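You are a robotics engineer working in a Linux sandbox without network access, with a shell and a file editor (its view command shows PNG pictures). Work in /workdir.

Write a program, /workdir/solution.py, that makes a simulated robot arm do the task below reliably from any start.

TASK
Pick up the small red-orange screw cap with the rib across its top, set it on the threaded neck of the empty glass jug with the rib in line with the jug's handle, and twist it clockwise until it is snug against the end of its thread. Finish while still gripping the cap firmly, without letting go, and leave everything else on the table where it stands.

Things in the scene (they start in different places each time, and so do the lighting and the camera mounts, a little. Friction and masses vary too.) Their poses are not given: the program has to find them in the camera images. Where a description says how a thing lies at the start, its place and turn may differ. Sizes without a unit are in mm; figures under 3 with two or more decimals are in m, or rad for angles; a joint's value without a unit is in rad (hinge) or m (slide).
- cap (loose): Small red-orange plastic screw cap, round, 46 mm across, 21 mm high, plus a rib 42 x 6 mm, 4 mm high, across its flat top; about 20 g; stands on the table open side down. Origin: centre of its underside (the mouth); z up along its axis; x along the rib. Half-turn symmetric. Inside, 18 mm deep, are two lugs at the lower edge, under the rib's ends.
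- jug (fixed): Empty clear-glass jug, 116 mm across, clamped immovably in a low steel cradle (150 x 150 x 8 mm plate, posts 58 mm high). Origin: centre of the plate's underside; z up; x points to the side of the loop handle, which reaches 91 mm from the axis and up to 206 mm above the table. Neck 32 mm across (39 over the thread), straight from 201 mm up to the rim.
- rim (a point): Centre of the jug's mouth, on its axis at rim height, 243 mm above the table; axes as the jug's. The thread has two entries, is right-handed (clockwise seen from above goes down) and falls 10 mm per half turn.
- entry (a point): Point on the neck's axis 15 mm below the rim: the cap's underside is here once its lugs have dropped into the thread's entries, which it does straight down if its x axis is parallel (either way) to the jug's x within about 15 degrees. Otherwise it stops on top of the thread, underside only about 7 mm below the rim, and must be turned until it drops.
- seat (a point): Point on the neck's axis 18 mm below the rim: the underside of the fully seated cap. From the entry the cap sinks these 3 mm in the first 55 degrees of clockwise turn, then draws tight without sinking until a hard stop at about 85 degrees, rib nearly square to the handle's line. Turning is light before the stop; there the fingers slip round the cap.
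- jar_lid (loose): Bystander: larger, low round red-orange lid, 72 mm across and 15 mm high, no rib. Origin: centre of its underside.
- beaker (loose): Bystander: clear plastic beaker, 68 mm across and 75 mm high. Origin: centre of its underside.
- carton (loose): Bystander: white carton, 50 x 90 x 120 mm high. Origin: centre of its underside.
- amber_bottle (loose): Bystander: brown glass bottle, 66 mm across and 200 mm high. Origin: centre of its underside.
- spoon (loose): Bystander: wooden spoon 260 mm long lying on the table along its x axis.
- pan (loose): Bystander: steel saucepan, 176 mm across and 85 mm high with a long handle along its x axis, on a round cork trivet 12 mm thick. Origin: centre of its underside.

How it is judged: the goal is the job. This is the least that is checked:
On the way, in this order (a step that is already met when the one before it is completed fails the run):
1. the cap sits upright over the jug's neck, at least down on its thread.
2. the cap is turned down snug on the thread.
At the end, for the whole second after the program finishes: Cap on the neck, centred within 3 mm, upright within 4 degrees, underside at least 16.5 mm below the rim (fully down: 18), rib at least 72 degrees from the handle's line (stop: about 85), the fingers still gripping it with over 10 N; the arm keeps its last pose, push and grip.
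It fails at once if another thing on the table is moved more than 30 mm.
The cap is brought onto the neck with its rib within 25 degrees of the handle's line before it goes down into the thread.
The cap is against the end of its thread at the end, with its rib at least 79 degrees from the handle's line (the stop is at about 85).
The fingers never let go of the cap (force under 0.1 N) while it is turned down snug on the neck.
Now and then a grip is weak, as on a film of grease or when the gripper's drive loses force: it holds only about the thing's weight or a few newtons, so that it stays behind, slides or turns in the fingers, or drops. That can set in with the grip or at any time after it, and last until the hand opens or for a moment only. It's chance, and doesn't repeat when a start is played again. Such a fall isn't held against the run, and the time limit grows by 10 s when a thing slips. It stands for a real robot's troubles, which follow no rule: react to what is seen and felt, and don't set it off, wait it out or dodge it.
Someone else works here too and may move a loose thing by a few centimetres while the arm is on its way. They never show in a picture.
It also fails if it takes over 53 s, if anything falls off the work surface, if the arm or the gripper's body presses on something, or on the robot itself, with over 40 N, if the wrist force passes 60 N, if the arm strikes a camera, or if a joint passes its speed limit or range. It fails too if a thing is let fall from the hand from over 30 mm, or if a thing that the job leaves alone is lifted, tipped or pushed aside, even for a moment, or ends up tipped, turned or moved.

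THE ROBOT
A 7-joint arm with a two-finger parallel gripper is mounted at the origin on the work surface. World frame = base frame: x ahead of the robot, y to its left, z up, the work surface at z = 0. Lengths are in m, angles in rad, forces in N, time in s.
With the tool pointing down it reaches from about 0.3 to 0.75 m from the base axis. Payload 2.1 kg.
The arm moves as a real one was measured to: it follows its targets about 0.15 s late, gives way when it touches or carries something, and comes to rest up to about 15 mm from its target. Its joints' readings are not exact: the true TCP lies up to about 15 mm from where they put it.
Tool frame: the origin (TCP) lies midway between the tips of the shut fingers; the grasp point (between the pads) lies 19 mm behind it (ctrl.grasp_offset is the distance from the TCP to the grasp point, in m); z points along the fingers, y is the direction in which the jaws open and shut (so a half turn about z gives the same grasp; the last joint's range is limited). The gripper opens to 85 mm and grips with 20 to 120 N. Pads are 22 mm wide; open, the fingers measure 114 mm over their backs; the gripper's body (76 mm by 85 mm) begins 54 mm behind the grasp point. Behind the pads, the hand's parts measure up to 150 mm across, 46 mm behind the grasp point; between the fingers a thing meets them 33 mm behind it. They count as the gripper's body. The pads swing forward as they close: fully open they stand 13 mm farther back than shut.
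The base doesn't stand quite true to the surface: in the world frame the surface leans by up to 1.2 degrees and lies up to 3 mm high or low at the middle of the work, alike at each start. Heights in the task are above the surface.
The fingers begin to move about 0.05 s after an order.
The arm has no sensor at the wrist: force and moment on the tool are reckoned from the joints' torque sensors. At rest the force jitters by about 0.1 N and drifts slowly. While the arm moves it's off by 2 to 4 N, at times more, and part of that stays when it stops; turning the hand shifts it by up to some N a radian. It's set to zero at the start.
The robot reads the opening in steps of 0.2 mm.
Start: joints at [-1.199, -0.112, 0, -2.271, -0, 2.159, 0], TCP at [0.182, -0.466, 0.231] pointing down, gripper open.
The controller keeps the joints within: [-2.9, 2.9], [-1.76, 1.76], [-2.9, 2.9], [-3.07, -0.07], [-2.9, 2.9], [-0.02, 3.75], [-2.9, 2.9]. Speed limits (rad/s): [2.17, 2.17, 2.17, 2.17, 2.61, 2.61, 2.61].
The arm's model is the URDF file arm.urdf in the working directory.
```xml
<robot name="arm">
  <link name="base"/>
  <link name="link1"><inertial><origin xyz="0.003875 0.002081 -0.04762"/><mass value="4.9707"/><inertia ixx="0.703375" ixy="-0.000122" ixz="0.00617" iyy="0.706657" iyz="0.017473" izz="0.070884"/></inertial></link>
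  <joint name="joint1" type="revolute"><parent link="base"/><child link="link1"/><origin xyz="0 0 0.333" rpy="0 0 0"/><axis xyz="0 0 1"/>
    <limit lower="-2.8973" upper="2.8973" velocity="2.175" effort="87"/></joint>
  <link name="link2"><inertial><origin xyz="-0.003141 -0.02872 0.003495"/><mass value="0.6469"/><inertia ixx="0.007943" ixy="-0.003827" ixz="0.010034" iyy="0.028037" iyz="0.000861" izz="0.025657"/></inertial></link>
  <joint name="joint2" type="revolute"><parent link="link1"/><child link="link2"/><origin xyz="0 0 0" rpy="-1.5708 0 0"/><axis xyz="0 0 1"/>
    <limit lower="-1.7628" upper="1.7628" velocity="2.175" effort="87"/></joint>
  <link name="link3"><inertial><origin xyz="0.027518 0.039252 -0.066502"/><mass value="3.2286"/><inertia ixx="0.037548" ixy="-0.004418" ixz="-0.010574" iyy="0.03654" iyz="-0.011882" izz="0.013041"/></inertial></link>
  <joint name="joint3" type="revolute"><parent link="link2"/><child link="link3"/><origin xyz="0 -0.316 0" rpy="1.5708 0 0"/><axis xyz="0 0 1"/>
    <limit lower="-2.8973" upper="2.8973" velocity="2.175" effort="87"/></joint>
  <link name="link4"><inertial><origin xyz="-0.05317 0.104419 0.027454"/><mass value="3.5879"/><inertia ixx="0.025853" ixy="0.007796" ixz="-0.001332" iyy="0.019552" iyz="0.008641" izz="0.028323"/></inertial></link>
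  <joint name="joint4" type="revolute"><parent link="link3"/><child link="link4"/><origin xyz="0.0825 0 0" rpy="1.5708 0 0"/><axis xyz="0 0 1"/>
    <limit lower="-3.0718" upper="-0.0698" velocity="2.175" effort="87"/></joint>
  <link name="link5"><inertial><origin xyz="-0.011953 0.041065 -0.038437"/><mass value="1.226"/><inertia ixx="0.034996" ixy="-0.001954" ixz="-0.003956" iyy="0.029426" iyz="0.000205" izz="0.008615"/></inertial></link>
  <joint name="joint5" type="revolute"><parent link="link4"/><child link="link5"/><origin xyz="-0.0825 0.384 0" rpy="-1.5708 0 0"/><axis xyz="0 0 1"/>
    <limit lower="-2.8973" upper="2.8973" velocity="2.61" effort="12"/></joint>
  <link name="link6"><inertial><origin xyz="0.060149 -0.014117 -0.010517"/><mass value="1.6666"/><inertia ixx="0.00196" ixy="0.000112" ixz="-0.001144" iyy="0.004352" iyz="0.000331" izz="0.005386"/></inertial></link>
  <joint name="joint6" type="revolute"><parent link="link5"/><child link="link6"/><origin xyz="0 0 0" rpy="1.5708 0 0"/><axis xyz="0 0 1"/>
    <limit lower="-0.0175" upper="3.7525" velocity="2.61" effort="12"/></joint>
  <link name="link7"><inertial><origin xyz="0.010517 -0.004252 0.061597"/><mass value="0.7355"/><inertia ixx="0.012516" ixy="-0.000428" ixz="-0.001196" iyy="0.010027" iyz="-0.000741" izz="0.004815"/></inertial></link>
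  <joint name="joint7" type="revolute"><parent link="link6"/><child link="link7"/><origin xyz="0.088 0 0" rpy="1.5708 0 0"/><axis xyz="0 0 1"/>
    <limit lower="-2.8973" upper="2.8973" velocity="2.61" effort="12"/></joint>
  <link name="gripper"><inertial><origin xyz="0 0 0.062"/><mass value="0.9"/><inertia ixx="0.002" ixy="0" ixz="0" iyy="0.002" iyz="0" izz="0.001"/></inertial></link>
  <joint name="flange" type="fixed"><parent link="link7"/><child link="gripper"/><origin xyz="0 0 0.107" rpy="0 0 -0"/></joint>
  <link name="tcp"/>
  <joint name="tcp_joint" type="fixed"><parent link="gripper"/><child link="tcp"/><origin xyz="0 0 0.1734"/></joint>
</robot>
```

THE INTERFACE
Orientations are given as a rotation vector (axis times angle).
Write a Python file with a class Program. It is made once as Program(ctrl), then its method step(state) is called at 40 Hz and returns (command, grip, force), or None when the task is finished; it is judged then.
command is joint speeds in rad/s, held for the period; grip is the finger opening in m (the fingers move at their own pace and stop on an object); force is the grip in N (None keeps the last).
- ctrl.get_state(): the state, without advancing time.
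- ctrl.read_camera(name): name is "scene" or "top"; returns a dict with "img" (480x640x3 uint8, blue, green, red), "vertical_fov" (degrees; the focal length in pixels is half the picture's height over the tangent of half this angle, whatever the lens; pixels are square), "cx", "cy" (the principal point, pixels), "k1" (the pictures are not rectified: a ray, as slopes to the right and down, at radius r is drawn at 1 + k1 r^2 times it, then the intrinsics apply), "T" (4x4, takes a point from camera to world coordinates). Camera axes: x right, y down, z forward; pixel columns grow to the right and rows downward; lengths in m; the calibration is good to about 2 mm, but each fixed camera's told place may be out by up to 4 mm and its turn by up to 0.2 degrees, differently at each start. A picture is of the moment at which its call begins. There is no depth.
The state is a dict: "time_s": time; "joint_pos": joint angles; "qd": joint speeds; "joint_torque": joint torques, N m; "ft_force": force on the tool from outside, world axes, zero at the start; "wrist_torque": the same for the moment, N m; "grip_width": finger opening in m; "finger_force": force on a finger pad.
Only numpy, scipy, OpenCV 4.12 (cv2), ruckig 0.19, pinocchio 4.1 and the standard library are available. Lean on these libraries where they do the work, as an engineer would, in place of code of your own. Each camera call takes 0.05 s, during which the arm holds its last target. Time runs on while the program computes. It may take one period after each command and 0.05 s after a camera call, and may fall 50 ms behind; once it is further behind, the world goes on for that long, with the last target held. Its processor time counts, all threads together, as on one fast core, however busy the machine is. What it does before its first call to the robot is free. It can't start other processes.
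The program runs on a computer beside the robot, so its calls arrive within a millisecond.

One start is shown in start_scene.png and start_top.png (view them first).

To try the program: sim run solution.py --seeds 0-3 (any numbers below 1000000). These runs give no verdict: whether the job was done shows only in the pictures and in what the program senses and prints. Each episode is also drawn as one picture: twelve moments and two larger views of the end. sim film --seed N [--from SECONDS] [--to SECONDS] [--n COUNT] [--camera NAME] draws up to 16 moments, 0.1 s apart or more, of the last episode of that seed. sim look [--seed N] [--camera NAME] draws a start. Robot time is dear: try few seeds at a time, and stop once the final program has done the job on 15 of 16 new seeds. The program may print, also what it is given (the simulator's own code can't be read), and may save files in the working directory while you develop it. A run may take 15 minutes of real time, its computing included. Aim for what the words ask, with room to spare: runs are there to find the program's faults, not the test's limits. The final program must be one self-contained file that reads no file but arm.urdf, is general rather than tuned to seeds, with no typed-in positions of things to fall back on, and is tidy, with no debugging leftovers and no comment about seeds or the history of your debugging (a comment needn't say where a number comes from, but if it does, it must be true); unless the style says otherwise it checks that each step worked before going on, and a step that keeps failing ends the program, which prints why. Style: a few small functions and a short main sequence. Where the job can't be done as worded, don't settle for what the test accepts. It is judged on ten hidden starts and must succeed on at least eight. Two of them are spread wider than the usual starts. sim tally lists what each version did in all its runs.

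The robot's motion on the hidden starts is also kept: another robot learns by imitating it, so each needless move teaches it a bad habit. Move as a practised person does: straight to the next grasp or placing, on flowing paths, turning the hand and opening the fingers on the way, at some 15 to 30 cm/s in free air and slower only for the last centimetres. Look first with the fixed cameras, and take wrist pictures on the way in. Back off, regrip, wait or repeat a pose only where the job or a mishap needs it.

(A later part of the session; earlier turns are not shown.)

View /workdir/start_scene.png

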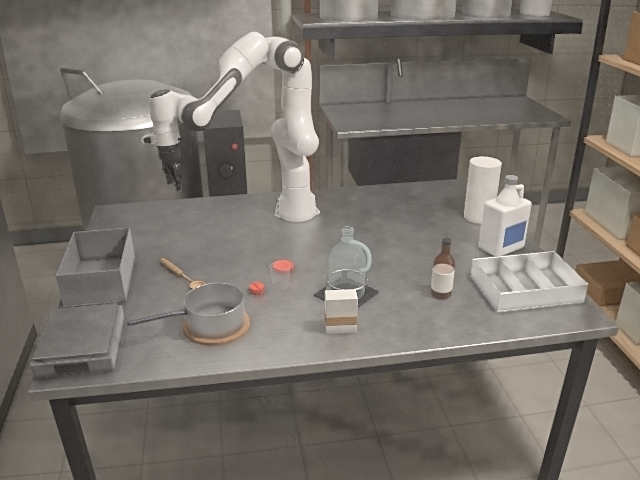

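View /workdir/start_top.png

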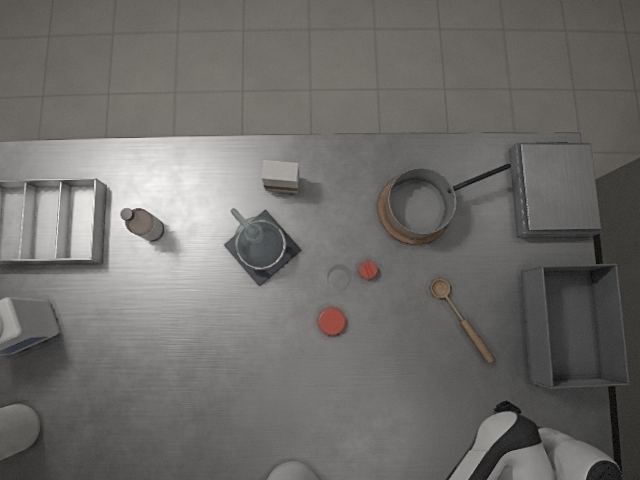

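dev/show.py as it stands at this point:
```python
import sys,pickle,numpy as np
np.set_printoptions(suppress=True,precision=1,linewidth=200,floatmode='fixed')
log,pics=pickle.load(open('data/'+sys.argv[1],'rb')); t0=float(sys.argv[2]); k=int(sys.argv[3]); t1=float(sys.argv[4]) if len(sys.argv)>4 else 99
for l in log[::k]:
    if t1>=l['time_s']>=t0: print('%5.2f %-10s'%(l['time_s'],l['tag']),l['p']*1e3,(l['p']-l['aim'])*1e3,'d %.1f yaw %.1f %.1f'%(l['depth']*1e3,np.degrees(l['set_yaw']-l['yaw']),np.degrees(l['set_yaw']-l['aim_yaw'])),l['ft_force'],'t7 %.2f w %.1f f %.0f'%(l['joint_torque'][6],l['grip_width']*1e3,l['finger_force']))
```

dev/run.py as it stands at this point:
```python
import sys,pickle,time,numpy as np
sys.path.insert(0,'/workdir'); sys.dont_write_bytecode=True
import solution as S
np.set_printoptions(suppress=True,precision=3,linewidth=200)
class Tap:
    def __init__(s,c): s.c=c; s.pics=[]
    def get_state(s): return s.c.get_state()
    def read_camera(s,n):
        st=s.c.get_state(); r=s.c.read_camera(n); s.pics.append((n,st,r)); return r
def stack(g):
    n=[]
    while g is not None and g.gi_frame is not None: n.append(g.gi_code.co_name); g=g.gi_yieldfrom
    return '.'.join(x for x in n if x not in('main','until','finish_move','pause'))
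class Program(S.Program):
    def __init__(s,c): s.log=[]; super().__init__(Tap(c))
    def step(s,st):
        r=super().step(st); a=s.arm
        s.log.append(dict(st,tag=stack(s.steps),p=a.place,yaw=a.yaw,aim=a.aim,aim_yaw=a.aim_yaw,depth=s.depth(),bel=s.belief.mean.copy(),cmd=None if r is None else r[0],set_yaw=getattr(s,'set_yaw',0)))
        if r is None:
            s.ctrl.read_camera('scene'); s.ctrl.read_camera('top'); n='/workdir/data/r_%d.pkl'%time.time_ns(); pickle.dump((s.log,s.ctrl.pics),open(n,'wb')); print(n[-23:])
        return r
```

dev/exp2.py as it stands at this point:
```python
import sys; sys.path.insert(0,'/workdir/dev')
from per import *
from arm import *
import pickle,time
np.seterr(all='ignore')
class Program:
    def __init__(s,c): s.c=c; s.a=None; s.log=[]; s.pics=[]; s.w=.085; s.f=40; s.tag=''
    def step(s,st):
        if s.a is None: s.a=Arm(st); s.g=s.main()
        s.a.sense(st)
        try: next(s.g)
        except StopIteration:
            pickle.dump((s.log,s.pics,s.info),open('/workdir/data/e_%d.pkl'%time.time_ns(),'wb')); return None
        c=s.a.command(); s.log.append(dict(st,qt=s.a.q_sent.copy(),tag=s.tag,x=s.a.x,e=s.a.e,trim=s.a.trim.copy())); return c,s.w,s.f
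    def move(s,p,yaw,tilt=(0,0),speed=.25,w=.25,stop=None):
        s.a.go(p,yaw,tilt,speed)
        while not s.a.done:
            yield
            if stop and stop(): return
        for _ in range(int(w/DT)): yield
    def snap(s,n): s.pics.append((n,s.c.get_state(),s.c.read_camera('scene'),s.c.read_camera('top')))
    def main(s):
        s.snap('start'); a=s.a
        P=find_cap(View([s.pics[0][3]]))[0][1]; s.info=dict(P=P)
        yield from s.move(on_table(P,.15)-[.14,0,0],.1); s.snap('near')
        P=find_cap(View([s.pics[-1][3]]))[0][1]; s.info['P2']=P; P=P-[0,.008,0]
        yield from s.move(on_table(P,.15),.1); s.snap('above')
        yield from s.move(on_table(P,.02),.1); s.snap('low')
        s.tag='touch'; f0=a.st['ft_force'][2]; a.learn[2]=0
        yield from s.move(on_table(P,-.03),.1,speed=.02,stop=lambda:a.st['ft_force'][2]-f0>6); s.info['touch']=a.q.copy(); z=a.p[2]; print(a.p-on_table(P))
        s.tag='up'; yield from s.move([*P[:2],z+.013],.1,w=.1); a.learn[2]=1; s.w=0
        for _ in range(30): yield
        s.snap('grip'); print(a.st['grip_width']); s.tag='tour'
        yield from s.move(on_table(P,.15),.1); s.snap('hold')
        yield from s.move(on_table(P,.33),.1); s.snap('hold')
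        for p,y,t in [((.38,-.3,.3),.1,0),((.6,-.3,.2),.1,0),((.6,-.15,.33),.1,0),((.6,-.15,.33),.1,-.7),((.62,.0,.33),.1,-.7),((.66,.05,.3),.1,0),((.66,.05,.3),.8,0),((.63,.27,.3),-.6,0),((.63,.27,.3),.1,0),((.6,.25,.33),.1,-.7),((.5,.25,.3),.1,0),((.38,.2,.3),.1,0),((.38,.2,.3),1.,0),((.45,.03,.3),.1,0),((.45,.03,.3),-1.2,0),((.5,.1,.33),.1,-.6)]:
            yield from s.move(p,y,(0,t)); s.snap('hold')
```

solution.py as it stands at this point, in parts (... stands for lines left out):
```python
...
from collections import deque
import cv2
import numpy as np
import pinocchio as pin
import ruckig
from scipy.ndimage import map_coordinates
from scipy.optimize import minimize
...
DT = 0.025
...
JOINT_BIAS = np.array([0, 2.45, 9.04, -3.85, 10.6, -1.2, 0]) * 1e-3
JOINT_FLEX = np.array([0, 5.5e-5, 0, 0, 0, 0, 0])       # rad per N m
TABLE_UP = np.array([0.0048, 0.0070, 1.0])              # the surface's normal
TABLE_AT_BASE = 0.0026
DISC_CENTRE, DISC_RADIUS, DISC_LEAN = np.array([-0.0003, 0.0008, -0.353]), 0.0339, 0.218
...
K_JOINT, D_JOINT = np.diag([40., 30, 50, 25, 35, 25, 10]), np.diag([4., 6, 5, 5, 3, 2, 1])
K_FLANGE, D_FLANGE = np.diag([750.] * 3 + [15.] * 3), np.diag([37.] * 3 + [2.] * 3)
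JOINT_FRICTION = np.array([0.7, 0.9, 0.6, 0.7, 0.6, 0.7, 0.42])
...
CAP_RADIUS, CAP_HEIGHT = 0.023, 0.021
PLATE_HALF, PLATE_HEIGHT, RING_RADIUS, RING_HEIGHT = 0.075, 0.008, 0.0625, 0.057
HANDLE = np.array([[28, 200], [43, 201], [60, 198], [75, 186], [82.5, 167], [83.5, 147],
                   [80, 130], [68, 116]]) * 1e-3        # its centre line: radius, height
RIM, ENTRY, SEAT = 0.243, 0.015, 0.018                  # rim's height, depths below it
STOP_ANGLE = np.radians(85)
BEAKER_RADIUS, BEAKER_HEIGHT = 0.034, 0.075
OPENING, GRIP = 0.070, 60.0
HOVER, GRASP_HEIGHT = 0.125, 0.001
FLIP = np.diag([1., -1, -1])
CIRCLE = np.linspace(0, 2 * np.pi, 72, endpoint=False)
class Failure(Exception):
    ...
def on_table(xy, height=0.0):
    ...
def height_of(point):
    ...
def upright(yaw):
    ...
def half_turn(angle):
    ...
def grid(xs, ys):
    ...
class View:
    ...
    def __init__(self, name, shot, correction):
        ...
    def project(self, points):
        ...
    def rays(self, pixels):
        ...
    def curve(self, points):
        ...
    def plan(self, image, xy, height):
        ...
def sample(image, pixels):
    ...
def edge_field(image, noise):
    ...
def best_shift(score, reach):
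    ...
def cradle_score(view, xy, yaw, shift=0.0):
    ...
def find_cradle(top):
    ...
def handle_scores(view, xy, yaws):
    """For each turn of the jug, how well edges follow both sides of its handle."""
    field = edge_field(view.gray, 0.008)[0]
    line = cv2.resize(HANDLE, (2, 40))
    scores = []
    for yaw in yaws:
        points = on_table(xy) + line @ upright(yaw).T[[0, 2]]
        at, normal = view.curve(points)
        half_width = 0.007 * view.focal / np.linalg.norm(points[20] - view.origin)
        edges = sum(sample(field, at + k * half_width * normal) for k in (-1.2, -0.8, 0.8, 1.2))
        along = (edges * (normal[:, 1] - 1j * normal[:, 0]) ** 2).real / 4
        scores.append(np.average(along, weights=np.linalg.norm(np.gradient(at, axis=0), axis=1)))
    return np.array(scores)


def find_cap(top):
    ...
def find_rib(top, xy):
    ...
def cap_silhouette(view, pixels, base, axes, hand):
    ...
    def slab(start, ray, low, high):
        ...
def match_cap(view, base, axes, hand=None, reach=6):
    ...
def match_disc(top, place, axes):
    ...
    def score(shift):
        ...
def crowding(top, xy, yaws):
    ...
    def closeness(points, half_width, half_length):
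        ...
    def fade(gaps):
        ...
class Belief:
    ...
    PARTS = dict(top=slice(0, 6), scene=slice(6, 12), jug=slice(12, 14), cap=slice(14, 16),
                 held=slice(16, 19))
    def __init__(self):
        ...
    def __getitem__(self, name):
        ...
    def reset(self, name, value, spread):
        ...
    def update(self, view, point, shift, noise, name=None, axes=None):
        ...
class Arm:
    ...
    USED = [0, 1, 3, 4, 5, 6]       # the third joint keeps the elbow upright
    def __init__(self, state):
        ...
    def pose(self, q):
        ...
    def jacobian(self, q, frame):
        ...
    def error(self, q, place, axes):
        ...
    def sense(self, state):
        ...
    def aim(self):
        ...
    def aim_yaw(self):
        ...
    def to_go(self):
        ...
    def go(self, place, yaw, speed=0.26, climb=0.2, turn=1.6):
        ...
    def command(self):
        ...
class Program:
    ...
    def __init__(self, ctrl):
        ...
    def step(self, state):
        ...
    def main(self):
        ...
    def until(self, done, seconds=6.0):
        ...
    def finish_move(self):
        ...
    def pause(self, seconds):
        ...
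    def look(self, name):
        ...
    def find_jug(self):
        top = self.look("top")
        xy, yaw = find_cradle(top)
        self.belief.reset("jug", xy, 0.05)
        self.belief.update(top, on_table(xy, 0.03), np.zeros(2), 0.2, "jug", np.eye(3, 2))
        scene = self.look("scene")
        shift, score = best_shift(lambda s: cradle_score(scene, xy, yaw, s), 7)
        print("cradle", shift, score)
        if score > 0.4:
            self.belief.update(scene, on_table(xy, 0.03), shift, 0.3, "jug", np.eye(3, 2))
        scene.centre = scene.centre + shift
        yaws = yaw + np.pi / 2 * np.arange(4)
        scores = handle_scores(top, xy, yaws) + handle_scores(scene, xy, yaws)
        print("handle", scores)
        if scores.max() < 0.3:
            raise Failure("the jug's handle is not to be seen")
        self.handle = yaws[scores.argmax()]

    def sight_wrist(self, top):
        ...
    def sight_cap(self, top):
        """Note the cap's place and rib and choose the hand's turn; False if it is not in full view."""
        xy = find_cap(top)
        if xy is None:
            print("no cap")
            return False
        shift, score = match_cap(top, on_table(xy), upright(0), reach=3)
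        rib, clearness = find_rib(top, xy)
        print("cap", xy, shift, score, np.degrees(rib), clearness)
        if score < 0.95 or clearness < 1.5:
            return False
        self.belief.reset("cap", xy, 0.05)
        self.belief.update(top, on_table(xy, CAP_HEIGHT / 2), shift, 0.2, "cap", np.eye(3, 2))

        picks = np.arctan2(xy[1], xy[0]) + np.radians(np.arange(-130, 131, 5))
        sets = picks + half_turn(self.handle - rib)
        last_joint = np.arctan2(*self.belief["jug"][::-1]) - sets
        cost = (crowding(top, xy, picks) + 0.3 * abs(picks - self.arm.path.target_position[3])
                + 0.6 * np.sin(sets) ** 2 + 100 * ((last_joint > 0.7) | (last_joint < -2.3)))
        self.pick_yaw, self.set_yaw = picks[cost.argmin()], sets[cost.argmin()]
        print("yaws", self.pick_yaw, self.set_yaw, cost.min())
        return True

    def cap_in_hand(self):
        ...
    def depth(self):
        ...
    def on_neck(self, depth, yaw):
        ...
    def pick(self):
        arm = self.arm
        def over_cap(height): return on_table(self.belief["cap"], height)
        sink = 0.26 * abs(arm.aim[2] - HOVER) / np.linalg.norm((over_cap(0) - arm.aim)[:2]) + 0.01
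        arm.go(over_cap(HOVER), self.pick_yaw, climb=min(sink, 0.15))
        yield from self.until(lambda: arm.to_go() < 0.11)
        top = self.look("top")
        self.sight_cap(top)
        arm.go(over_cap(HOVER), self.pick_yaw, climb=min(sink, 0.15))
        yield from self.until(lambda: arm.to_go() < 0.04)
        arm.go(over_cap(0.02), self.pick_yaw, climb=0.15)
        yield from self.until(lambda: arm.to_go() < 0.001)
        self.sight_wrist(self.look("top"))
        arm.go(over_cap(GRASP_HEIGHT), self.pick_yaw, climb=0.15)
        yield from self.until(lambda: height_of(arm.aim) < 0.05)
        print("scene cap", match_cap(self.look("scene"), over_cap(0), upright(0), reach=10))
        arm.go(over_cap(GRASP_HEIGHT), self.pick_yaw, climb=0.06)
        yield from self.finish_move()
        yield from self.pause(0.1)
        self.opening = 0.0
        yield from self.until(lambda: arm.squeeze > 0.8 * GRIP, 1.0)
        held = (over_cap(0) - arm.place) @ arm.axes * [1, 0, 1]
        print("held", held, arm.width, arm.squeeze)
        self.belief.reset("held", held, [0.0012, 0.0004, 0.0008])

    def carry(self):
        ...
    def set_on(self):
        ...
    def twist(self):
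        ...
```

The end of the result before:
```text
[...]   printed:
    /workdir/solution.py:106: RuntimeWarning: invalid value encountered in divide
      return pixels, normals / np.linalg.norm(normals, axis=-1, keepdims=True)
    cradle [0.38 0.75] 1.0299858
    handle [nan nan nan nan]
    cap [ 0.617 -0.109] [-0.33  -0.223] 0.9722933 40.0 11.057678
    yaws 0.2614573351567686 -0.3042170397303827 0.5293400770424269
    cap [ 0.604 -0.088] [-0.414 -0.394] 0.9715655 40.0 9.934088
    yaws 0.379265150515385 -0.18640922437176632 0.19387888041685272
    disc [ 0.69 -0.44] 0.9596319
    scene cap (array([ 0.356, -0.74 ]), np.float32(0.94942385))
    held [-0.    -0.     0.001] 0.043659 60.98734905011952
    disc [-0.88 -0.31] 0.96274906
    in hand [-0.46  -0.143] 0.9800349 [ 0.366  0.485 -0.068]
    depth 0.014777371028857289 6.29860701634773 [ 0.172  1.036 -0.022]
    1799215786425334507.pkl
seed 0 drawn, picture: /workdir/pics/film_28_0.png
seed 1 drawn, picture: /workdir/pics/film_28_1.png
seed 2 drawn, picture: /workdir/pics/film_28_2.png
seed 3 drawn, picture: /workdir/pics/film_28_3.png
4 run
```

```bash
cd /workdir; python3 dev/show.py r_1799215786463185746.pkl 0 5 8;  python3 dev/show.py r_1799215786463185746.pkl 8.5 3; python3 dev/show.py r_1799215786425334507.pkl 9.8 3
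```

View /workdir/pics/film_28_1.png

```text
 0.00 pick       [ 186.6 -461.2  226.0] [-0.0 -0.0  0.0] d 21.9 yaw 86.3 86.3 [0.0 0.0 0.0] t7 -0.01 w 85.5 f 0
 0.42 pick       [ 186.6 -461.2  225.8] [-2.2 -2.2  2.0] d 22.2 yaw 86.3 85.7 [-0.3  0.6  0.4] t7 0.23 w 76.5 f 0
 0.54 pick       [ 189.5 -459.3  221.9] [-10.1 -11.3   5.2] d 26.0 yaw 85.6 82.4 [-1.7 -2.0  1.3] t7 -0.63 w 70.0 f 0
 0.67 pick       [ 202.8 -446.6  212.4] [-13.7 -19.7   3.5] d 35.3 yaw 81.5 75.6 [-0.4 -0.8 -0.3] t7 -0.53 w 70.0 f 0
 0.79 pick       [ 222.0 -423.3  204.4] [-12.2 -21.7   3.2] d 43.1 yaw 73.5 65.6 [ 0.2 -0.0  0.4] t7 -0.53 w 70.0 f 0
 0.92 pick       [ 239.7 -396.9  197.8] [-12.1 -20.9   4.3] d 49.5 yaw 62.8 54.2 [0.2 1.6 0.8] t7 -0.37 w 70.0 f 0
 1.04 pick       [ 256.5 -371.1  190.7] [-12.9 -20.7   5.0] d 56.2 yaw 51.5 42.8 [1.2 0.7 0.5] t7 -0.29 w 70.0 f 0
 1.17 pick       [ 273.9 -345.3  183.0] [-13.2 -20.4   5.0] d 63.7 yaw 40.1 31.3 [1.6 2.8 0.9] t7 -0.16 w 70.0 f 0
 1.29 pick       [ 291.4 -319.5  175.1] [-13.3 -20.2   4.8] d 71.3 yaw 28.7 19.8 [1.0 3.5 1.2] t7 -0.13 w 70.0 f 0
 1.42 pick       [ 309.0 -293.9  167.4] [-13.3 -20.2   4.8] d 78.8 yaw 17.2 8.4 [ 1.1  4.4 -0.2] t7 -0.05 w 70.0 f 0
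 1.54 pick       [ 326.1 -268.0  160.5] [-13.9 -19.8   5.6] d 85.4 yaw 5.8 -3.1 [1.8 4.8 0.4] t7 0.02 w 70.0 f 0
 1.67 pick       [ 343.3 -242.2  153.6] [-14.3 -19.6   6.4] d 92.1 yaw -5.7 -14.5 [ 0.2  5.2 -0.5] t7 -0.02 w 70.0 f 0
 1.79 pick       [ 360.8 -216.8  145.5] [-14.4 -19.7   6.0] d 99.9 yaw -17.1 -26.0 [-1.1  6.7  0.3] t7 0.14 w 70.0 f 0
 1.92 pick       [ 377.8 -191.1  136.6] [-15.0 -19.6   4.9] d 108.5 yaw -28.5 -37.5 [-1.3  6.1  0.7] t7 0.08 w 70.0 f 0
 2.04 pick       [ 395.2 -165.5  128.9] [-15.3 -19.6   2.6] d 116.0 yaw -40.0 -48.9 [-2.9  7.1 -0.1] t7 0.16 w 70.0 f 0
 2.22 pick       [ 420.4 -130.3  124.6] [-7.5 -9.7 -1.1] d 119.9 yaw -52.9 -57.4 [-1.7  8.0  0.4] t7 0.36 w 70.0 f 0
 2.34 pick       [ 433.7 -113.0  124.6] [ -9.4 -14.1  -1.0] d 119.7 yaw -61.4 -68.7 [-2.9  7.7 -0.3] t7 -0.06 w 70.0 f 0
 2.47 pick       [445.5 -97.0 124.3] [-12.6 -18.4  -1.3] d 119.8 yaw -71.5 -78.4 [-5.3  5.2 -0.6] t7 0.18 w 70.0 f 0
 2.59 pick       [460.5 -75.7 124.9] [-11.3 -15.2   0.5] d 119.1 yaw -80.1 -84.9 [-4.9  7.4 -0.7] t7 0.15 w 70.0 f 0
 2.72 pick       [474.0 -56.0 123.3] [-4.3 -5.4  7.8] d 120.4 yaw -85.5 -87.7 [-3.9  8.4  0.5] t7 0.04 w 70.0 f 0
 2.84 pick       [477.2 -48.0 112.6] [-2.3  1.0 14.1] d 131.0 yaw -87.6 -88.2 [-4.9  8.2  2.2] t7 -0.07 w 70.0 f 0
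 2.97 pick       [478.6 -48.4  94.5] [-1.5  0.7 14.7] d 149.1 yaw -87.8 -88.2 [-4.9  7.4  2.0] t7 -0.07 w 70.0 f 0
 3.09 pick       [479.3 -48.5  74.8] [-1.5  0.8 13.7] d 168.9 yaw -87.9 -88.2 [-5.2  7.8  0.3] t7 -0.07 w 70.0 f 0
 3.22 pick       [480.1 -48.5  56.0] [-1.5  0.8 13.6] d 187.7 yaw -88.1 -88.2 [-4.1  7.7  1.7] t7 -0.06 w 70.0 f 0
 3.34 pick       [480.2 -48.8  37.6] [-2.0  0.7 10.5] d 206.0 yaw -88.2 -88.2 [-5.3  7.7  0.6] t7 0.22 w 70.0 f 0
 3.57 pick       [481.8 -49.2  19.9] [-0.7  0.7 -1.3] d 223.8 yaw -88.3 -88.2 [-3.8  8.3 -0.5] t7 0.34 w 70.0 f 0
 3.69 pick       [483.4 -49.8  20.6] [ 0.6  0.7 -0.1] d 223.0 yaw -88.2 -88.2 [-4.3  8.0 -0.5] t7 0.10 w 70.0 f 0
 3.82 pick       [483.4 -50.4  20.7] [0.2 0.6 2.3] d 223.0 yaw -88.1 -88.2 [-4.7  9.1 -1.3] t7 -0.01 w 70.0 f 0
 3.94 pick       [483.1 -51.1  18.9] [-0.3  0.4  7.6] d 224.8 yaw -88.0 -88.2 [-4.1  8.5  1.5] t7 -0.13 w 70.0 f 0
 4.07 pick       [482.5 -51.6  11.4] [-1.2  0.5  7.2] d 232.2 yaw -88.0 -88.2 [-4.4  8.6  0.6] t7 -0.01 w 70.0 f 0
 4.19 pick       [482.0 -52.0   3.5] [-2.0  0.6  1.8] d 240.2 yaw -88.1 -88.2 [-4.5  7.1  0.4] t7 -0.09 w 70.0 f 0
 4.32 pick       [482.7 -52.4   1.2] [-1.3  0.2 -0.5] d 242.5 yaw -88.1 -88.2 [-5.1  7.5  0.6] t7 -0.07 w 70.0 f 0
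 4.44 pick       [484.0 -52.5   1.8] [-0.0  0.1  0.1] d 241.9 yaw -88.1 -88.2 [-5.8  7.4 -0.6] t7 -0.03 w 67.7 f 0
 4.57 pick       [484.3 -52.5   1.9] [0.3 0.1 0.3] d 241.7 yaw -88.1 -88.2 [-5.9  7.3 -0.8] t7 -0.00 w 49.4 f 0
 4.69 carry      [485.2 -52.6   2.8] [ 1.2 -0.0  0.5] d 242.6 yaw -88.2 -88.2 [-6.6  7.0 -1.0] t7 -0.05 w 43.4 f 61
 4.82 carry      [485.1 -52.6   2.7] [ 1.1 -0.0 -6.5] d 242.7 yaw -88.2 -88.2 [-5.8  7.3 -1.0] t7 -0.04 w 43.4 f 61
 4.94 carry      [485.6 -52.8   8.0] [  1.6  -0.2 -18.6] d 237.3 yaw -88.3 -88.2 [-4.4  6.9 -2.9] t7 -0.17 w 43.4 f 61
 5.07 carry      [486.9 -53.5  27.0] [  2.8  -0.9 -26.6] d 218.4 yaw -88.4 -88.2 [-4.6  7.2 -3.3] t7 -0.15 w 43.4 f 61
 5.19 carry      [487.6 -54.2  57.3] [  3.5  -1.7 -26.2] d 188.1 yaw -88.4 -88.2 [-4.0  7.1 -1.5] t7 -0.17 w 43.4 f 61
 5.32 carry      [486.5 -54.5  88.9] [ -1.1  -5.5 -21.1] d 156.5 yaw -88.4 -87.2 [-4.6  7.8 -0.3] t7 0.43 w 43.4 f 61
 5.44 carry      [489.3 -50.4 115.2] [ -8.1 -14.5 -15.6] d 130.1 yaw -87.0 -83.3 [-6.3  5.0 -0.1] t7 1.11 w 43.4 f 61
 5.57 carry      [500.0 -34.5 134.9] [ -8.4 -21.7 -17.7] d 110.3 yaw -82.0 -76.6 [-4.3  5.6 -1.1] t7 0.95 w 43.4 f 61
 5.69 carry      [511.9  -8.6 156.0] [ -7.6 -22.9 -21.5] d 89.0 yaw -74.9 -69.2 [-4.1  6.6 -1.8] t7 0.86 w 43.4 f 61
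 5.82 carry      [523.7  19.1 181.4] [ -6.7 -22.4 -21.1] d 63.3 yaw -67.7 -61.8 [-3.6  7.5 -1.7] t7 0.87 w 43.4 f 61
 5.94 carry      [534.5  45.8 207.3] [ -6.9 -22.9 -20.2] d 37.1 yaw -60.3 -54.4 [-2.9  6.5 -1.3] t7 0.93 w 43.4 f 61
 6.07 carry      [544.5  73.0 233.8] [ -7.9 -23.0 -17.3] d 10.5 yaw -52.9 -47.0 [-1.9  7.4 -1.2] t7 0.85 w 43.4 f 61
 6.19 carry      [555.5 100.5 257.1] [ -8.0 -22.7  -9.6] d -13.2 yaw -45.5 -39.6 [-2.6  7.6 -0.5] t7 1.01 w 43.4 f 61
 6.32 carry      [566.9 127.9 270.4] [ -7.6 -22.5  -1.7] d -26.7 yaw -38.1 -32.2 [-1.9  7.6  0.8] t7 1.02 w 43.4 f 61
 6.44 carry      [578.1 155.2 272.8] [ -7.4 -22.5   0.3] d -29.3 yaw -30.7 -24.8 [-0.6  7.0  0.7] t7 0.94 w 43.4 f 61
 6.57 carry      [589.1 182.5 272.0] [ -7.4 -22.4  -0.4] d -28.8 yaw -23.3 -17.4 [-0.2  6.6 -0.8] t7 0.94 w 43.4 f 61
 6.69 carry      [600.1 209.9 272.7] [ -7.5 -21.8   0.2] d -29.7 yaw -15.9 -10.1 [-0.4  6.0  0.1] t7 0.91 w 43.4 f 61
 6.87 carry      [615.3 245.8 273.3] [-3.2 -7.2  1.0] d -30.7 yaw -6.1 -3.8 [ 0.7  7.3 -0.3] t7 0.85 w 43.4 f 61
 6.99 carry      [624.6 259.0 271.7] [-1.5 -4.7  2.5] d -29.2 yaw -2.2 -0.6 [1.5 6.6 0.6] t7 0.81 w 43.4 f 61
 7.12 carry      [629.7 262.6 267.5] [ 1.8 -3.5  4.5] d -25.1 yaw -0.7 -0.0 [0.6 6.0 1.1] t7 0.89 w 43.4 f 61
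 7.24 carry      [628.6 263.6 262.7] [-0.4 -2.7  5.7] d -20.2 yaw -0.6 0.0 [0.7 5.7 1.0] t7 1.01 w 43.4 f 61
 7.42 set_on     [628.4 266.5 255.6] [-1.4 -0.0  1.1] d -13.2 yaw -0.5 0.0 [0.3 5.9 0.7] t7 0.95 w 43.4 f 61
 7.54 set_on     [628.8 266.9 254.6] [-1.0  0.3  0.6] d -12.2 yaw -0.4 0.0 [-0.2  6.4  1.1] t7 1.03 w 43.4 f 61
 7.67 set_on     [629.3 267.0 254.2] [-0.6  0.4  3.2] d -11.9 yaw -0.2 0.0 [0.7 6.0 1.3] t7 0.98 w 43.4 f 61
 7.79 set_on     [629.3 266.9 251.2] [-0.7  0.2  3.3] d -8.8 yaw -0.2 0.0 [1.5 6.4 1.7] t7 1.01 w 43.4 f 61
 7.92 set_on     [629.4 266.6 247.8] [-0.6 -0.2  3.0] d -5.4 yaw -0.1 0.0 [0.9 5.9 1.2] t7 0.87 w 43.4 f 61
 8.57 set_on     [631.2 267.0 231.8] [ 0.8 -0.1  3.3] d 10.5 yaw -0.1 0.0 [1.0 5.5 1.8] t7 0.73 w 43.4 f 61
 8.64 set_on     [631.0 266.6 229.7] [ 0.5 -0.5  3.0] d 12.7 yaw -0.1 0.0 [0.6 6.2 1.4] t7 0.74 w 43.4 f 61
 8.72 set_on     [631.1 266.6 227.8] [ 0.6 -0.5  3.0] d 14.6 yaw -0.1 0.0 [0.3 5.2 5.2] t7 0.74 w 43.4 f 62
 8.79 set_on     [631.4 266.7 227.8] [ 0.8 -0.5  4.8] d 14.5 yaw -0.1 0.0 [0.2 5.8 5.0] t7 0.74 w 43.4 f 62
 8.87 set_on     [631.4 266.7 227.8] [ 0.8 -0.5  5.4] d 14.6 yaw -0.1 0.0 [-0.3  5.4  6.7] t7 0.76 w 43.4 f 62
 8.94 set_on     [631.4 266.7 227.8] [ 0.8 -0.5  5.4] d 14.6 yaw -0.1 0.0 [-0.3  5.3  6.7] t7 0.75 w 43.4 f 62
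 9.02 set_on     [631.4 266.7 227.8] [ 0.8 -0.5  5.4] d 14.6 yaw -0.1 0.0 [-0.2  5.4  6.6] t7 0.74 w 43.4 f 62
 9.09 twist      [631.4 266.7 227.8] [ 0.8 -0.5  5.5] d 14.6 yaw -0.1 0.0 [-0.3  5.4  6.6] t7 0.74 w 43.4 f 62
 9.17 twist      [631.4 266.7 227.8] [ 0.8 -0.4  6.4] d 14.6 yaw -0.1 0.4 [-0.3  5.3  6.6] t7 0.75 w 43.4 f 62
 9.24 twist      [631.4 266.7 227.8] [ 0.7 -0.5  7.3] d 14.6 yaw 0.0 1.5 [0.5 5.8 7.3] t7 1.12 w 43.7 f 62
 9.32 twist      [631.6 266.6 227.7] [ 0.9 -0.5  7.3] d 14.7 yaw 1.1 3.9 [-0.1  5.9  7.8] t7 1.22 w 43.7 f 62
 9.39 twist      [631.6 266.6 227.6] [ 1.0 -0.5  7.2] d 14.8 yaw 3.3 7.4 [0.4 5.2 5.6] t7 1.19 w 43.4 f 62
 9.47 twist      [631.5 266.5 227.4] [ 0.8 -0.5  7.0] d 14.9 yaw 6.7 11.5 [2.1 4.6 5.2] t7 1.00 w 43.4 f 62
 9.54 twist      [631.3 266.5 227.3] [ 0.7 -0.6  6.9] d 15.1 yaw 10.7 15.8 [1.5 6.2 5.2] t7 1.07 w 43.4 f 62
 9.62 twist      [631.2 266.4 227.0] [ 0.6 -0.6  6.6] d 15.4 yaw 15.0 20.1 [1.8 6.3 5.3] t7 0.95 w 43.4 f 62
 9.69 twist      [631.0 266.3 226.8] [ 0.4 -0.7  6.4] d 15.6 yaw 19.2 24.4 [2.8 6.0 4.9] t7 0.97 w 43.4 f 62
 9.77 twist      [631.0 266.3 226.6] [ 0.4 -0.7  6.2] d 15.8 yaw 23.5 28.6 [1.3 4.3 4.9] t7 0.83 w 43.4 f 62
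 9.84 twist      [630.9 266.3 226.3] [ 0.3 -0.7  5.9] d 16.1 yaw 27.8 32.9 [2.6 4.0 3.7] t7 0.88 w 43.4 f 62
 9.92 twist      [630.9 266.2 226.1] [ 0.3 -0.7  5.7] d 16.3 yaw 32.1 37.2 [2.2 4.2 3.6] t7 0.86 w 43.4 f 61
 9.99 twist      [630.8 266.2 225.8] [ 0.3 -0.7  5.5] d 16.5 yaw 36.4 41.5 [1.9 3.4 2.7] t7 0.79 w 43.4 f 61
10.07 twist      [630.8 266.2 225.6] [ 0.2 -0.8  5.3] d 16.7 yaw 40.7 45.8 [3.7 3.0 3.3] t7 0.79 w 43.4 f 61
10.14 twist      [630.8 266.1 225.4] [ 0.2 -0.9  5.0] d 17.0 yaw 45.0 50.1 [4.1 2.7 4.0] t7 0.83 w 43.4 f 61
10.22 twist      [630.8 266.0 225.1] [ 0.2 -0.9  4.7] d 17.3 yaw 49.3 54.4 [3.8 2.1 2.1] t7 0.74 w 43.4 f 61
10.29 twist      [630.7 266.0 224.9] [ 0.2 -0.9  4.5] d 17.4 yaw 53.6 58.7 [2.7 3.0 2.9] t7 0.77 w 43.4 f 61
10.37 twist      [630.7 266.0 224.8] [ 0.1 -0.9  4.4] d 17.5 yaw 57.8 63.0 [3.5 2.0 3.5] t7 0.74 w 43.4 f 61
10.44 twist      [630.7 265.9 224.9] [ 0.2 -0.9  4.5] d 17.5 yaw 62.1 67.3 [3.6 2.2 3.8] t7 0.69 w 43.4 f 61
10.52 twist      [630.7 265.9 224.9] [ 0.2 -0.9  4.5] d 17.5 yaw 66.4 71.6 [3.1 2.5 3.3] t7 0.71 w 43.4 f 61
10.59 twist      [630.7 265.9 224.8] [ 0.2 -0.9  4.4] d 17.5 yaw 70.7 75.9 [2.2 1.6 3.1] t7 0.66 w 43.4 f 61
10.67 twist      [630.7 265.9 224.9] [ 0.2 -0.9  4.5] d 17.5 yaw 75.0 80.2 [1.7 1.5 3.4] t7 0.59 w 43.4 f 61
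10.74 twist      [630.7 265.9 224.8] [ 0.2 -0.9  4.4] d 17.5 yaw 79.3 84.5 [2.7 0.3 3.6] t7 0.62 w 43.4 f 61
10.82 twist      [630.7 265.9 224.9] [ 0.2 -0.8  4.5] d 17.5 yaw 83.6 88.8 [2.4 1.3 3.4] t7 0.61 w 43.4 f 61
10.89 twist      [630.8 266.0 224.8] [ 0.3 -0.8  4.4] d 17.6 yaw 87.5 93.1 [3.3 1.4 4.1] t7 1.60 w 43.4 f 62
10.97 twist      [630.9 266.0 224.8] [ 0.3 -0.7  4.4] d 17.5 yaw 90.0 97.3 [2.8 1.3 3.6] t7 2.89 w 43.4 f 62
11.04 twist      [630.8 266.2 224.9] [ 0.3 -0.5  4.5] d 17.5 yaw 93.0 100.8 [ 1.3 -0.1  6.0] t7 3.23 w 43.7 f 68
11.12 twist      [630.6 266.9 225.0] [0.1 0.2 4.6] d 17.4 yaw 96.3 103.3 [-0.7  0.4  3.8] t7 2.89 w 43.7 f 74
11.19 twist      [630.4 267.8 225.0] [-0.1  1.2  4.6] d 17.3 yaw 97.7 104.6 [6.1 5.6 2.1] t7 2.49 w 43.7 f 72
11.27 twist      [630.9 268.4 225.0] [0.4 1.8 4.6] d 17.4 yaw 99.9 105.0 [2.3 1.7 1.4] t7 2.12 w 43.7 f 74
11.34 twist      [631.0 268.5 225.0] [0.5 1.8 4.6] d 17.4 yaw 100.6 105.0 [1.8 2.1 2.9] t7 2.21 w 43.7 f 74
11.42 twist      [630.9 268.8 225.0] [0.4 2.2 4.6] d 17.4 yaw 101.0 105.0 [2.7 1.6 2.2] t7 2.06 w 43.7 f 75
11.49 twist      [630.9 268.8 225.0] [0.4 2.2 4.6] d 17.4 yaw 101.0 105.0 [2.8 1.1 2.5] t7 1.95 w 43.7 f 75
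11.57 twist      [630.9 268.8 225.0] [0.4 2.2 4.6] d 17.4 yaw 101.0 105.0 [2.6 1.1 2.3] t7 1.90 w 43.7 f 75
11.64 twist      [630.9 268.8 225.0] [0.4 2.2 4.6] d 17.4 yaw 101.0 105.0 [2.7 1.3 2.5] t7 1.93 w 43.7 f 75
 9.81 twist      [561.2 217.9 226.7] [-0.4  1.4  5.8] d 16.1 yaw 25.9 31.5 [0.7 3.5 1.7] t7 0.42 w 43.7 f 62
 9.88 twist      [561.2 217.9 226.4] [-0.4  1.5  5.6] d 16.3 yaw 30.2 35.8 [0.8 3.0 2.8] t7 0.42 w 43.7 f 62
 9.96 twist      [561.2 217.9 226.2] [-0.4  1.5  5.4] d 16.6 yaw 34.5 40.1 [0.4 3.5 2.6] t7 0.43 w 43.7 f 62
10.03 twist      [561.3 218.0 226.0] [-0.3  1.6  5.2] d 16.8 yaw 38.8 44.4 [1.0 4.3 1.1] t7 0.49 w 43.7 f 61
10.11 twist      [561.4 218.1 225.7] [-0.2  1.7  4.9] d 17.0 yaw 43.1 48.7 [1.4 3.5 1.2] t7 0.45 w 43.7 f 61
10.18 twist      [561.4 218.1 225.5] [-0.1  1.7  4.7] d 17.3 yaw 47.4 53.0 [1.5 2.9 1.4] t7 0.46 w 43.7 f 61
10.26 twist      [561.4 218.1 225.3] [-0.1  1.8  4.4] d 17.5 yaw 51.7 57.3 [1.3 1.8 0.6] t7 0.43 w 43.7 f 61
10.33 twist      [561.5 218.2 225.0] [0.0 1.8 4.2] d 17.7 yaw 56.0 61.6 [0.9 2.7 2.1] t7 0.42 w 43.7 f 61
10.41 twist      [561.6 218.3 225.1] [0.1 1.9 4.2] d 17.7 yaw 60.3 65.9 [ 1.2  4.4 -0.0] t7 0.44 w 43.7 f 61
10.48 twist      [561.7 218.3 225.1] [0.2 2.0 4.3] d 17.7 yaw 64.6 70.2 [1.1 3.2 1.2] t7 0.42 w 43.7 f 61
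10.56 twist      [561.6 218.3 225.1] [0.2 2.0 4.3] d 17.7 yaw 68.9 74.5 [1.9 3.6 0.5] t7 0.49 w 43.7 f 61
10.63 twist      [561.7 218.3 225.1] [0.3 2.0 4.2] d 17.7 yaw 73.2 78.8 [2.1 2.2 0.5] t7 0.44 w 43.7 f 61
10.71 twist      [561.8 218.4 225.0] [0.4 2.1 4.2] d 17.7 yaw 77.5 83.1 [2.6 2.3 0.5] t7 0.50 w 43.7 f 61
10.78 twist      [561.9 218.4 225.1] [0.5 2.1 4.3] d 17.7 yaw 81.8 87.4 [2.2 2.7 1.1] t7 0.48 w 43.7 f 61
10.86 twist      [562.1 218.4 225.1] [0.7 2.2 4.3] d 17.7 yaw 86.0 91.7 [4.8 0.7 1.1] t7 0.57 w 43.7 f 61
10.93 twist      [562.3 218.4 225.1] [0.9 2.1 4.3] d 17.7 yaw 89.4 95.9 [2.7 1.1 1.7] t7 2.10 w 43.7 f 61
11.01 twist      [562.4 218.8 225.2] [1.1 2.6 4.4] d 17.6 yaw 92.2 99.7 [2.7 1.3 3.6] t7 2.07 w 43.4 f 64
11.08 twist      [562.4 219.6 225.3] [1.1 3.5 4.5] d 17.4 yaw 95.4 102.6 [0.8 1.8 4.0] t7 1.55 w 43.7 f 67
11.16 twist      [562.2 219.7 225.4] [0.9 3.5 4.5] d 17.4 yaw 98.4 104.3 [-1.4  0.1  8.4] t7 2.30 w 43.7 f 70
11.23 twist      [562.2 219.6 225.3] [0.9 3.5 4.5] d 17.5 yaw 99.7 104.9 [-0.3 -0.6  2.3] t7 2.41 w 43.7 f 69
11.31 twist      [562.2 219.5 225.2] [0.9 3.3 4.4] d 17.6 yaw 100.4 105.0 [ 3.3 -4.2  2.3] t7 1.44 w 43.7 f 76
11.38 twist      [562.3 219.1 225.1] [1.0 3.0 4.3] d 17.6 yaw 101.5 105.0 [2.1 0.1 1.2] t7 1.71 w 43.7 f 78
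11.46 twist      [562.3 219.1 225.1] [1.0 3.0 4.3] d 17.6 yaw 101.6 105.0 [1.1 1.0 1.5] t7 1.58 w 43.7 f 78
11.53 twist      [562.3 219.1 225.2] [1.0 3.0 4.3] d 17.6 yaw 101.6 105.0 [1.4 0.5 1.4] t7 1.49 w 43.7 f 77
11.61 twist      [562.3 219.2 225.2] [1.0 3.0 4.3] d 17.6 yaw 101.6 105.0 [1.6 0.9 1.0] t7 1.48 w 43.7 f 77
```

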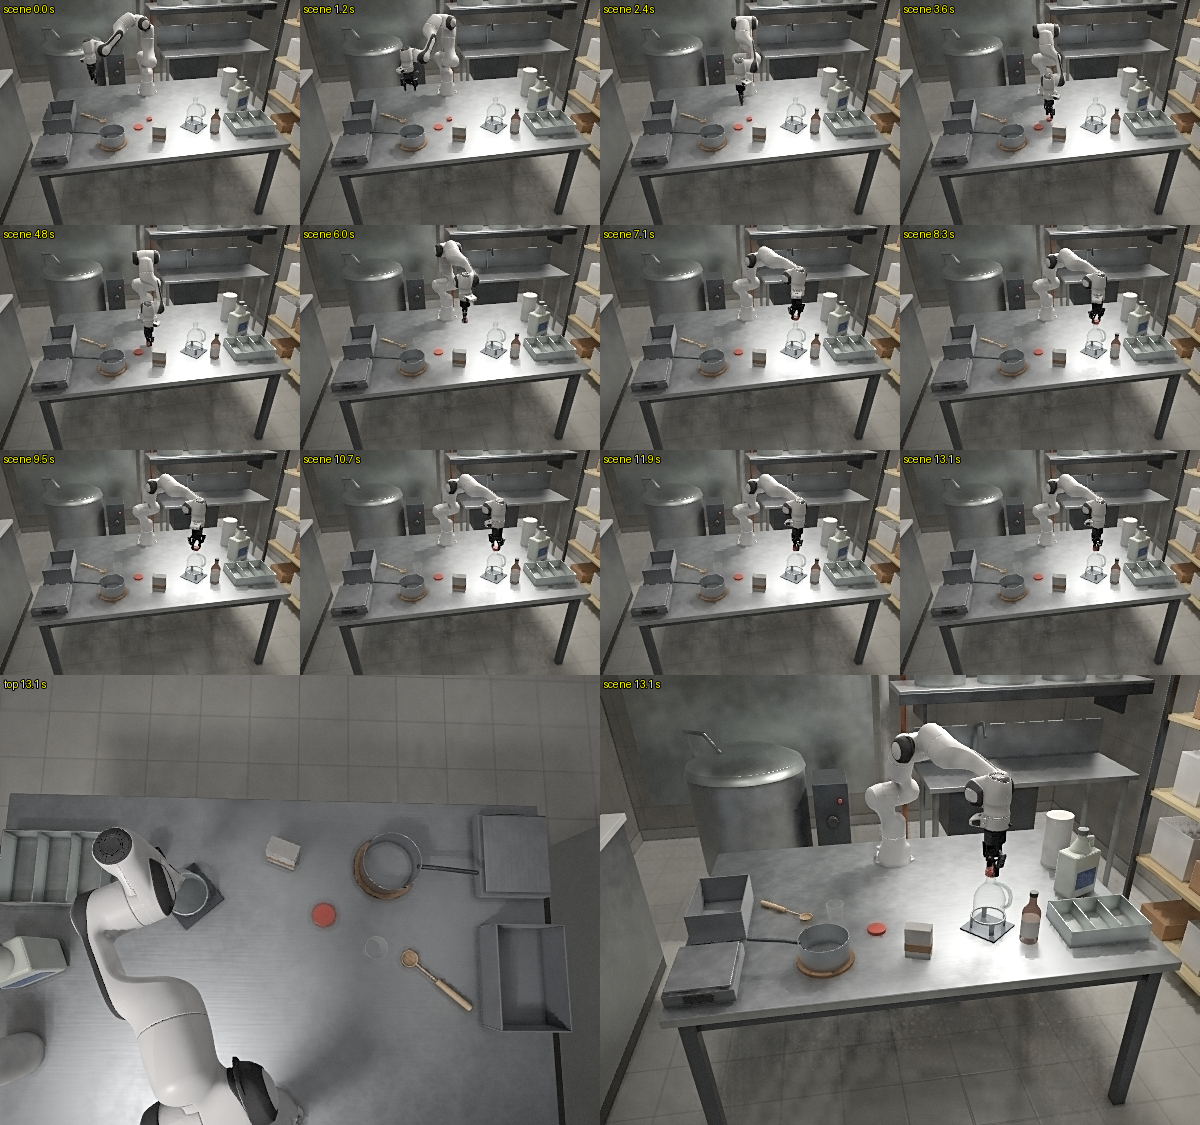

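```bash
cd /workdir; python3 - <<'E'
s=open('solution.py').read()
s=s.replace("line = cv2.resize(HANDLE, (2, 40))","line = np.linspace(HANDLE[:-1], HANDLE[1:], 6, endpoint=False, axis=1).reshape(-1, 2)")
s=s.replace("crowding(top, xy, picks)","crowding(self.first, xy, picks)").replace('''        top = self.look("top")
        xy, yaw''','''        self.first = top = self.look("top")
        xy, yaw''')
open('solution.py','w').write(s)
E
cat > dev/exp3.py <<'E'
import sys; sys.path.insert(0,'/workdir/dev')
import run
from run import S,np
class Program(run.Program):
    def main(s):
        s.find_jug(); s.sight_cap(s.look('top')); yield from s.pick(); yield from s.carry(); a=s.arm; R=S.upright(s.handle); print('rib in hand',np.degrees(S.half_turn(s.handle-s.set_yaw)))
        for o in [(0,0),(2.5,0),(-2.5,0),(0,2.5),(0,-2.5),(4,0),(-4,0),(0,4),(0,-4),(6,0),(0,-6)]:
            off=R[:,:2]@o*1e-3
            a.go(s.on_neck(-.006,s.set_yaw)+off,s.set_yaw,climb=.06); yield from s.finish_move(); a.yielding=False; yield from s.pause(.3)
            a.go(s.on_neck(.02,s.set_yaw)+off,s.set_yaw,climb=.025); yield from s.until(lambda:s.depth()>-.003); f=a.force[2]; a.yielding=True; pk=0
            def d():
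                nonlocal pk
                if s.depth()<.012: pk=max(pk,a.force[2]-f)
                return a.arrived or a.force[2]-f>10
            yield from s.until(d); a.go(a.aim,s.set_yaw); yield from s.pause(.25)
            print(o,'depth %.1f pk %.1f'%(s.depth()*1e3,pk),1e3*(a.place-s.on_neck(s.depth(),a.yaw))@R,a.width)
            a.go(np.r_[a.aim[:2],s.on_neck(-.006,0)[2]],s.set_yaw,climb=.06); yield from s.finish_move()
E
sim run dev/exp3.py --seeds 8-9
```

```text
seed 8: ran (37.91 s, 0.23 s of it while the program computed)
  peaks (forces smoothed over 0.04 s; joint_speed as a share of its limit): {'wrist_N': 12.9, 'joint_speed': 0.46}; upsets: ['cap was moved 16 mm at 1.7 s']
  printed:
    cradle [0.   2.63] 1.1377081
    handle [ 1.5   -0.404 -0.304  0.098]
    cap [ 0.514 -0.294] [0.547 0.133] 0.97689056 100.0 10.967104
    yaws 1.050827341706277 -0.2279996380118252 0.795335495682306
    cap [ 0.523 -0.281] [0.239 0.192] 0.9802492 100.0 4.170517
    yaws 0.9029627445854767 -0.37586423513262557 2.5288488312165285
    disc [ 1.37 -0.25] 0.96813077
    scene cap (array([ 0.249, -1.304]), np.float32(0.98109645))
    held [0.    0.    0.001] 0.043659 60.81523527391255
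    disc [ 0.5 -0.5] 0.96811366
    in hand [ 0.423 -0.674] 0.9766319 [ 0.76  -0.699 -0.441]
    rib in hand 48.26404567770286
    (0, 0) depth 14.2 pk 4.1 [ 0.56   1.076 -0.016] 0.043659
    (2.5, 0) depth 7.3 pk 10.1 [ 1.912  0.033 -0.018] 0.043659
    (-2.5, 0) depth 14.3 pk 6.5 [-0.603  1.355 -0.016] 0.043659
    (0, 2.5) depth 14.2 pk 4.0 [ 0.759  2.255 -0.017] 0.043659
    (0, -2.5) depth 8.1 pk 10.2 [-0.728 -1.521 -0.017] 0.043659
    (4, 0) depth 7.3 pk 10.4 [ 2.026  0.323 -0.018] 0.043659
    (-4, 0) depth 14.2 pk 6.3 [-0.612  1.293 -0.015] 0.043659
    (0, 4) depth 14.3 pk 5.7 [ 0.781  2.231 -0.017] 0.043659
    (0, -4) depth 7.1 pk 10.0 [ 0.541 -3.073 -0.017] 0.043659
    (6, 0) depth 0.7 pk 10.1 [ 6.104 -0.659 -0.017] 0.043659
    (0, -6) depth 0.4 pk 10.2 [-0.375 -5.954 -0.017] 0.043659
    1799215923809101805.pkl
seed 9: ran (38.27 s, 0.07 s of it while the program computed)
  peaks (forces smoothed over 0.04 s; joint_speed as a share of its limit): {'wrist_N': 13.79, 'joint_speed': 0.72}; upsets: ['cap was moved 22 mm at 2.2 s']
  printed:
    cradle [-0.31 -1.12] 1.3737693
    handle [ 0.889 -0.274 -0.062 -0.09 ]
    cap [0.499 0.01 ] [-0.381  0.073] 0.98216593 92.0 8.7873335
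    yaws 1.1550703423440876 -0.0077445174103152326 0.7984807469131412
    cap [ 0.481 -0.   ] [-0.33   0.192] 0.9848846 92.0 27.533474
    yaws 0.8720831258644953 -0.2907317338899075 4.597586507822431
    disc [-1.69 -1.31] 0.96578777
    scene cap (array([ 1.327, -0.034]), np.float32(0.927136))
    held [-0.    -0.     0.001] 0.044121 60.954438373446465
    disc [ 0.32 -0.37] 0.924698
    in hand [-0.774 -0.724] 0.98946625 [ 1.035  0.693 -0.437]
    rib in hand 42.03331750338827
    (0, 0) depth 14.3 pk 3.8 [-0.282  0.278 -0.015] 0.044121
    (2.5, 0) depth 14.2 pk 5.6 [-0.349  0.319 -0.025] 0.044121
    (-2.5, 0) depth 14.3 pk 2.4 [-1.512  0.027 -0.013] 0.044121
    (0, 2.5) depth 14.3 pk 8.8 [-0.678  1.144 -0.021] 0.044121
    (0, -2.5) depth 10.6 pk 10.2 [-1.703 -0.661 -0.02 ] 0.044121
    (4, 0) depth 14.1 pk 2.7 [-0.223  0.764 -0.028] 0.044121
    (-4, 0) depth 14.3 pk 5.0 [-1.542  0.157 -0.01 ] 0.044121
    (0, 4) depth 7.9 pk 10.4 [ 0.167  3.866 -0.021] 0.044121
    (0, -4) depth 7.3 pk 10.5 [-1.014 -3.444 -0.017] 0.044121
    (6, 0) depth 0.7 pk 10.3 [ 5.769 -0.139 -0.02 ] 0.044121
    (0, -6) depth 7.2 pk 10.5 [-0.963 -4.302 -0.015] 0.044121
    1799215918847151530.pkl
seed 8 drawn, picture: /workdir/pics/film_30_8.png
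seed 9 drawn, picture: /workdir/pics/film_30_9.png
2 run
```

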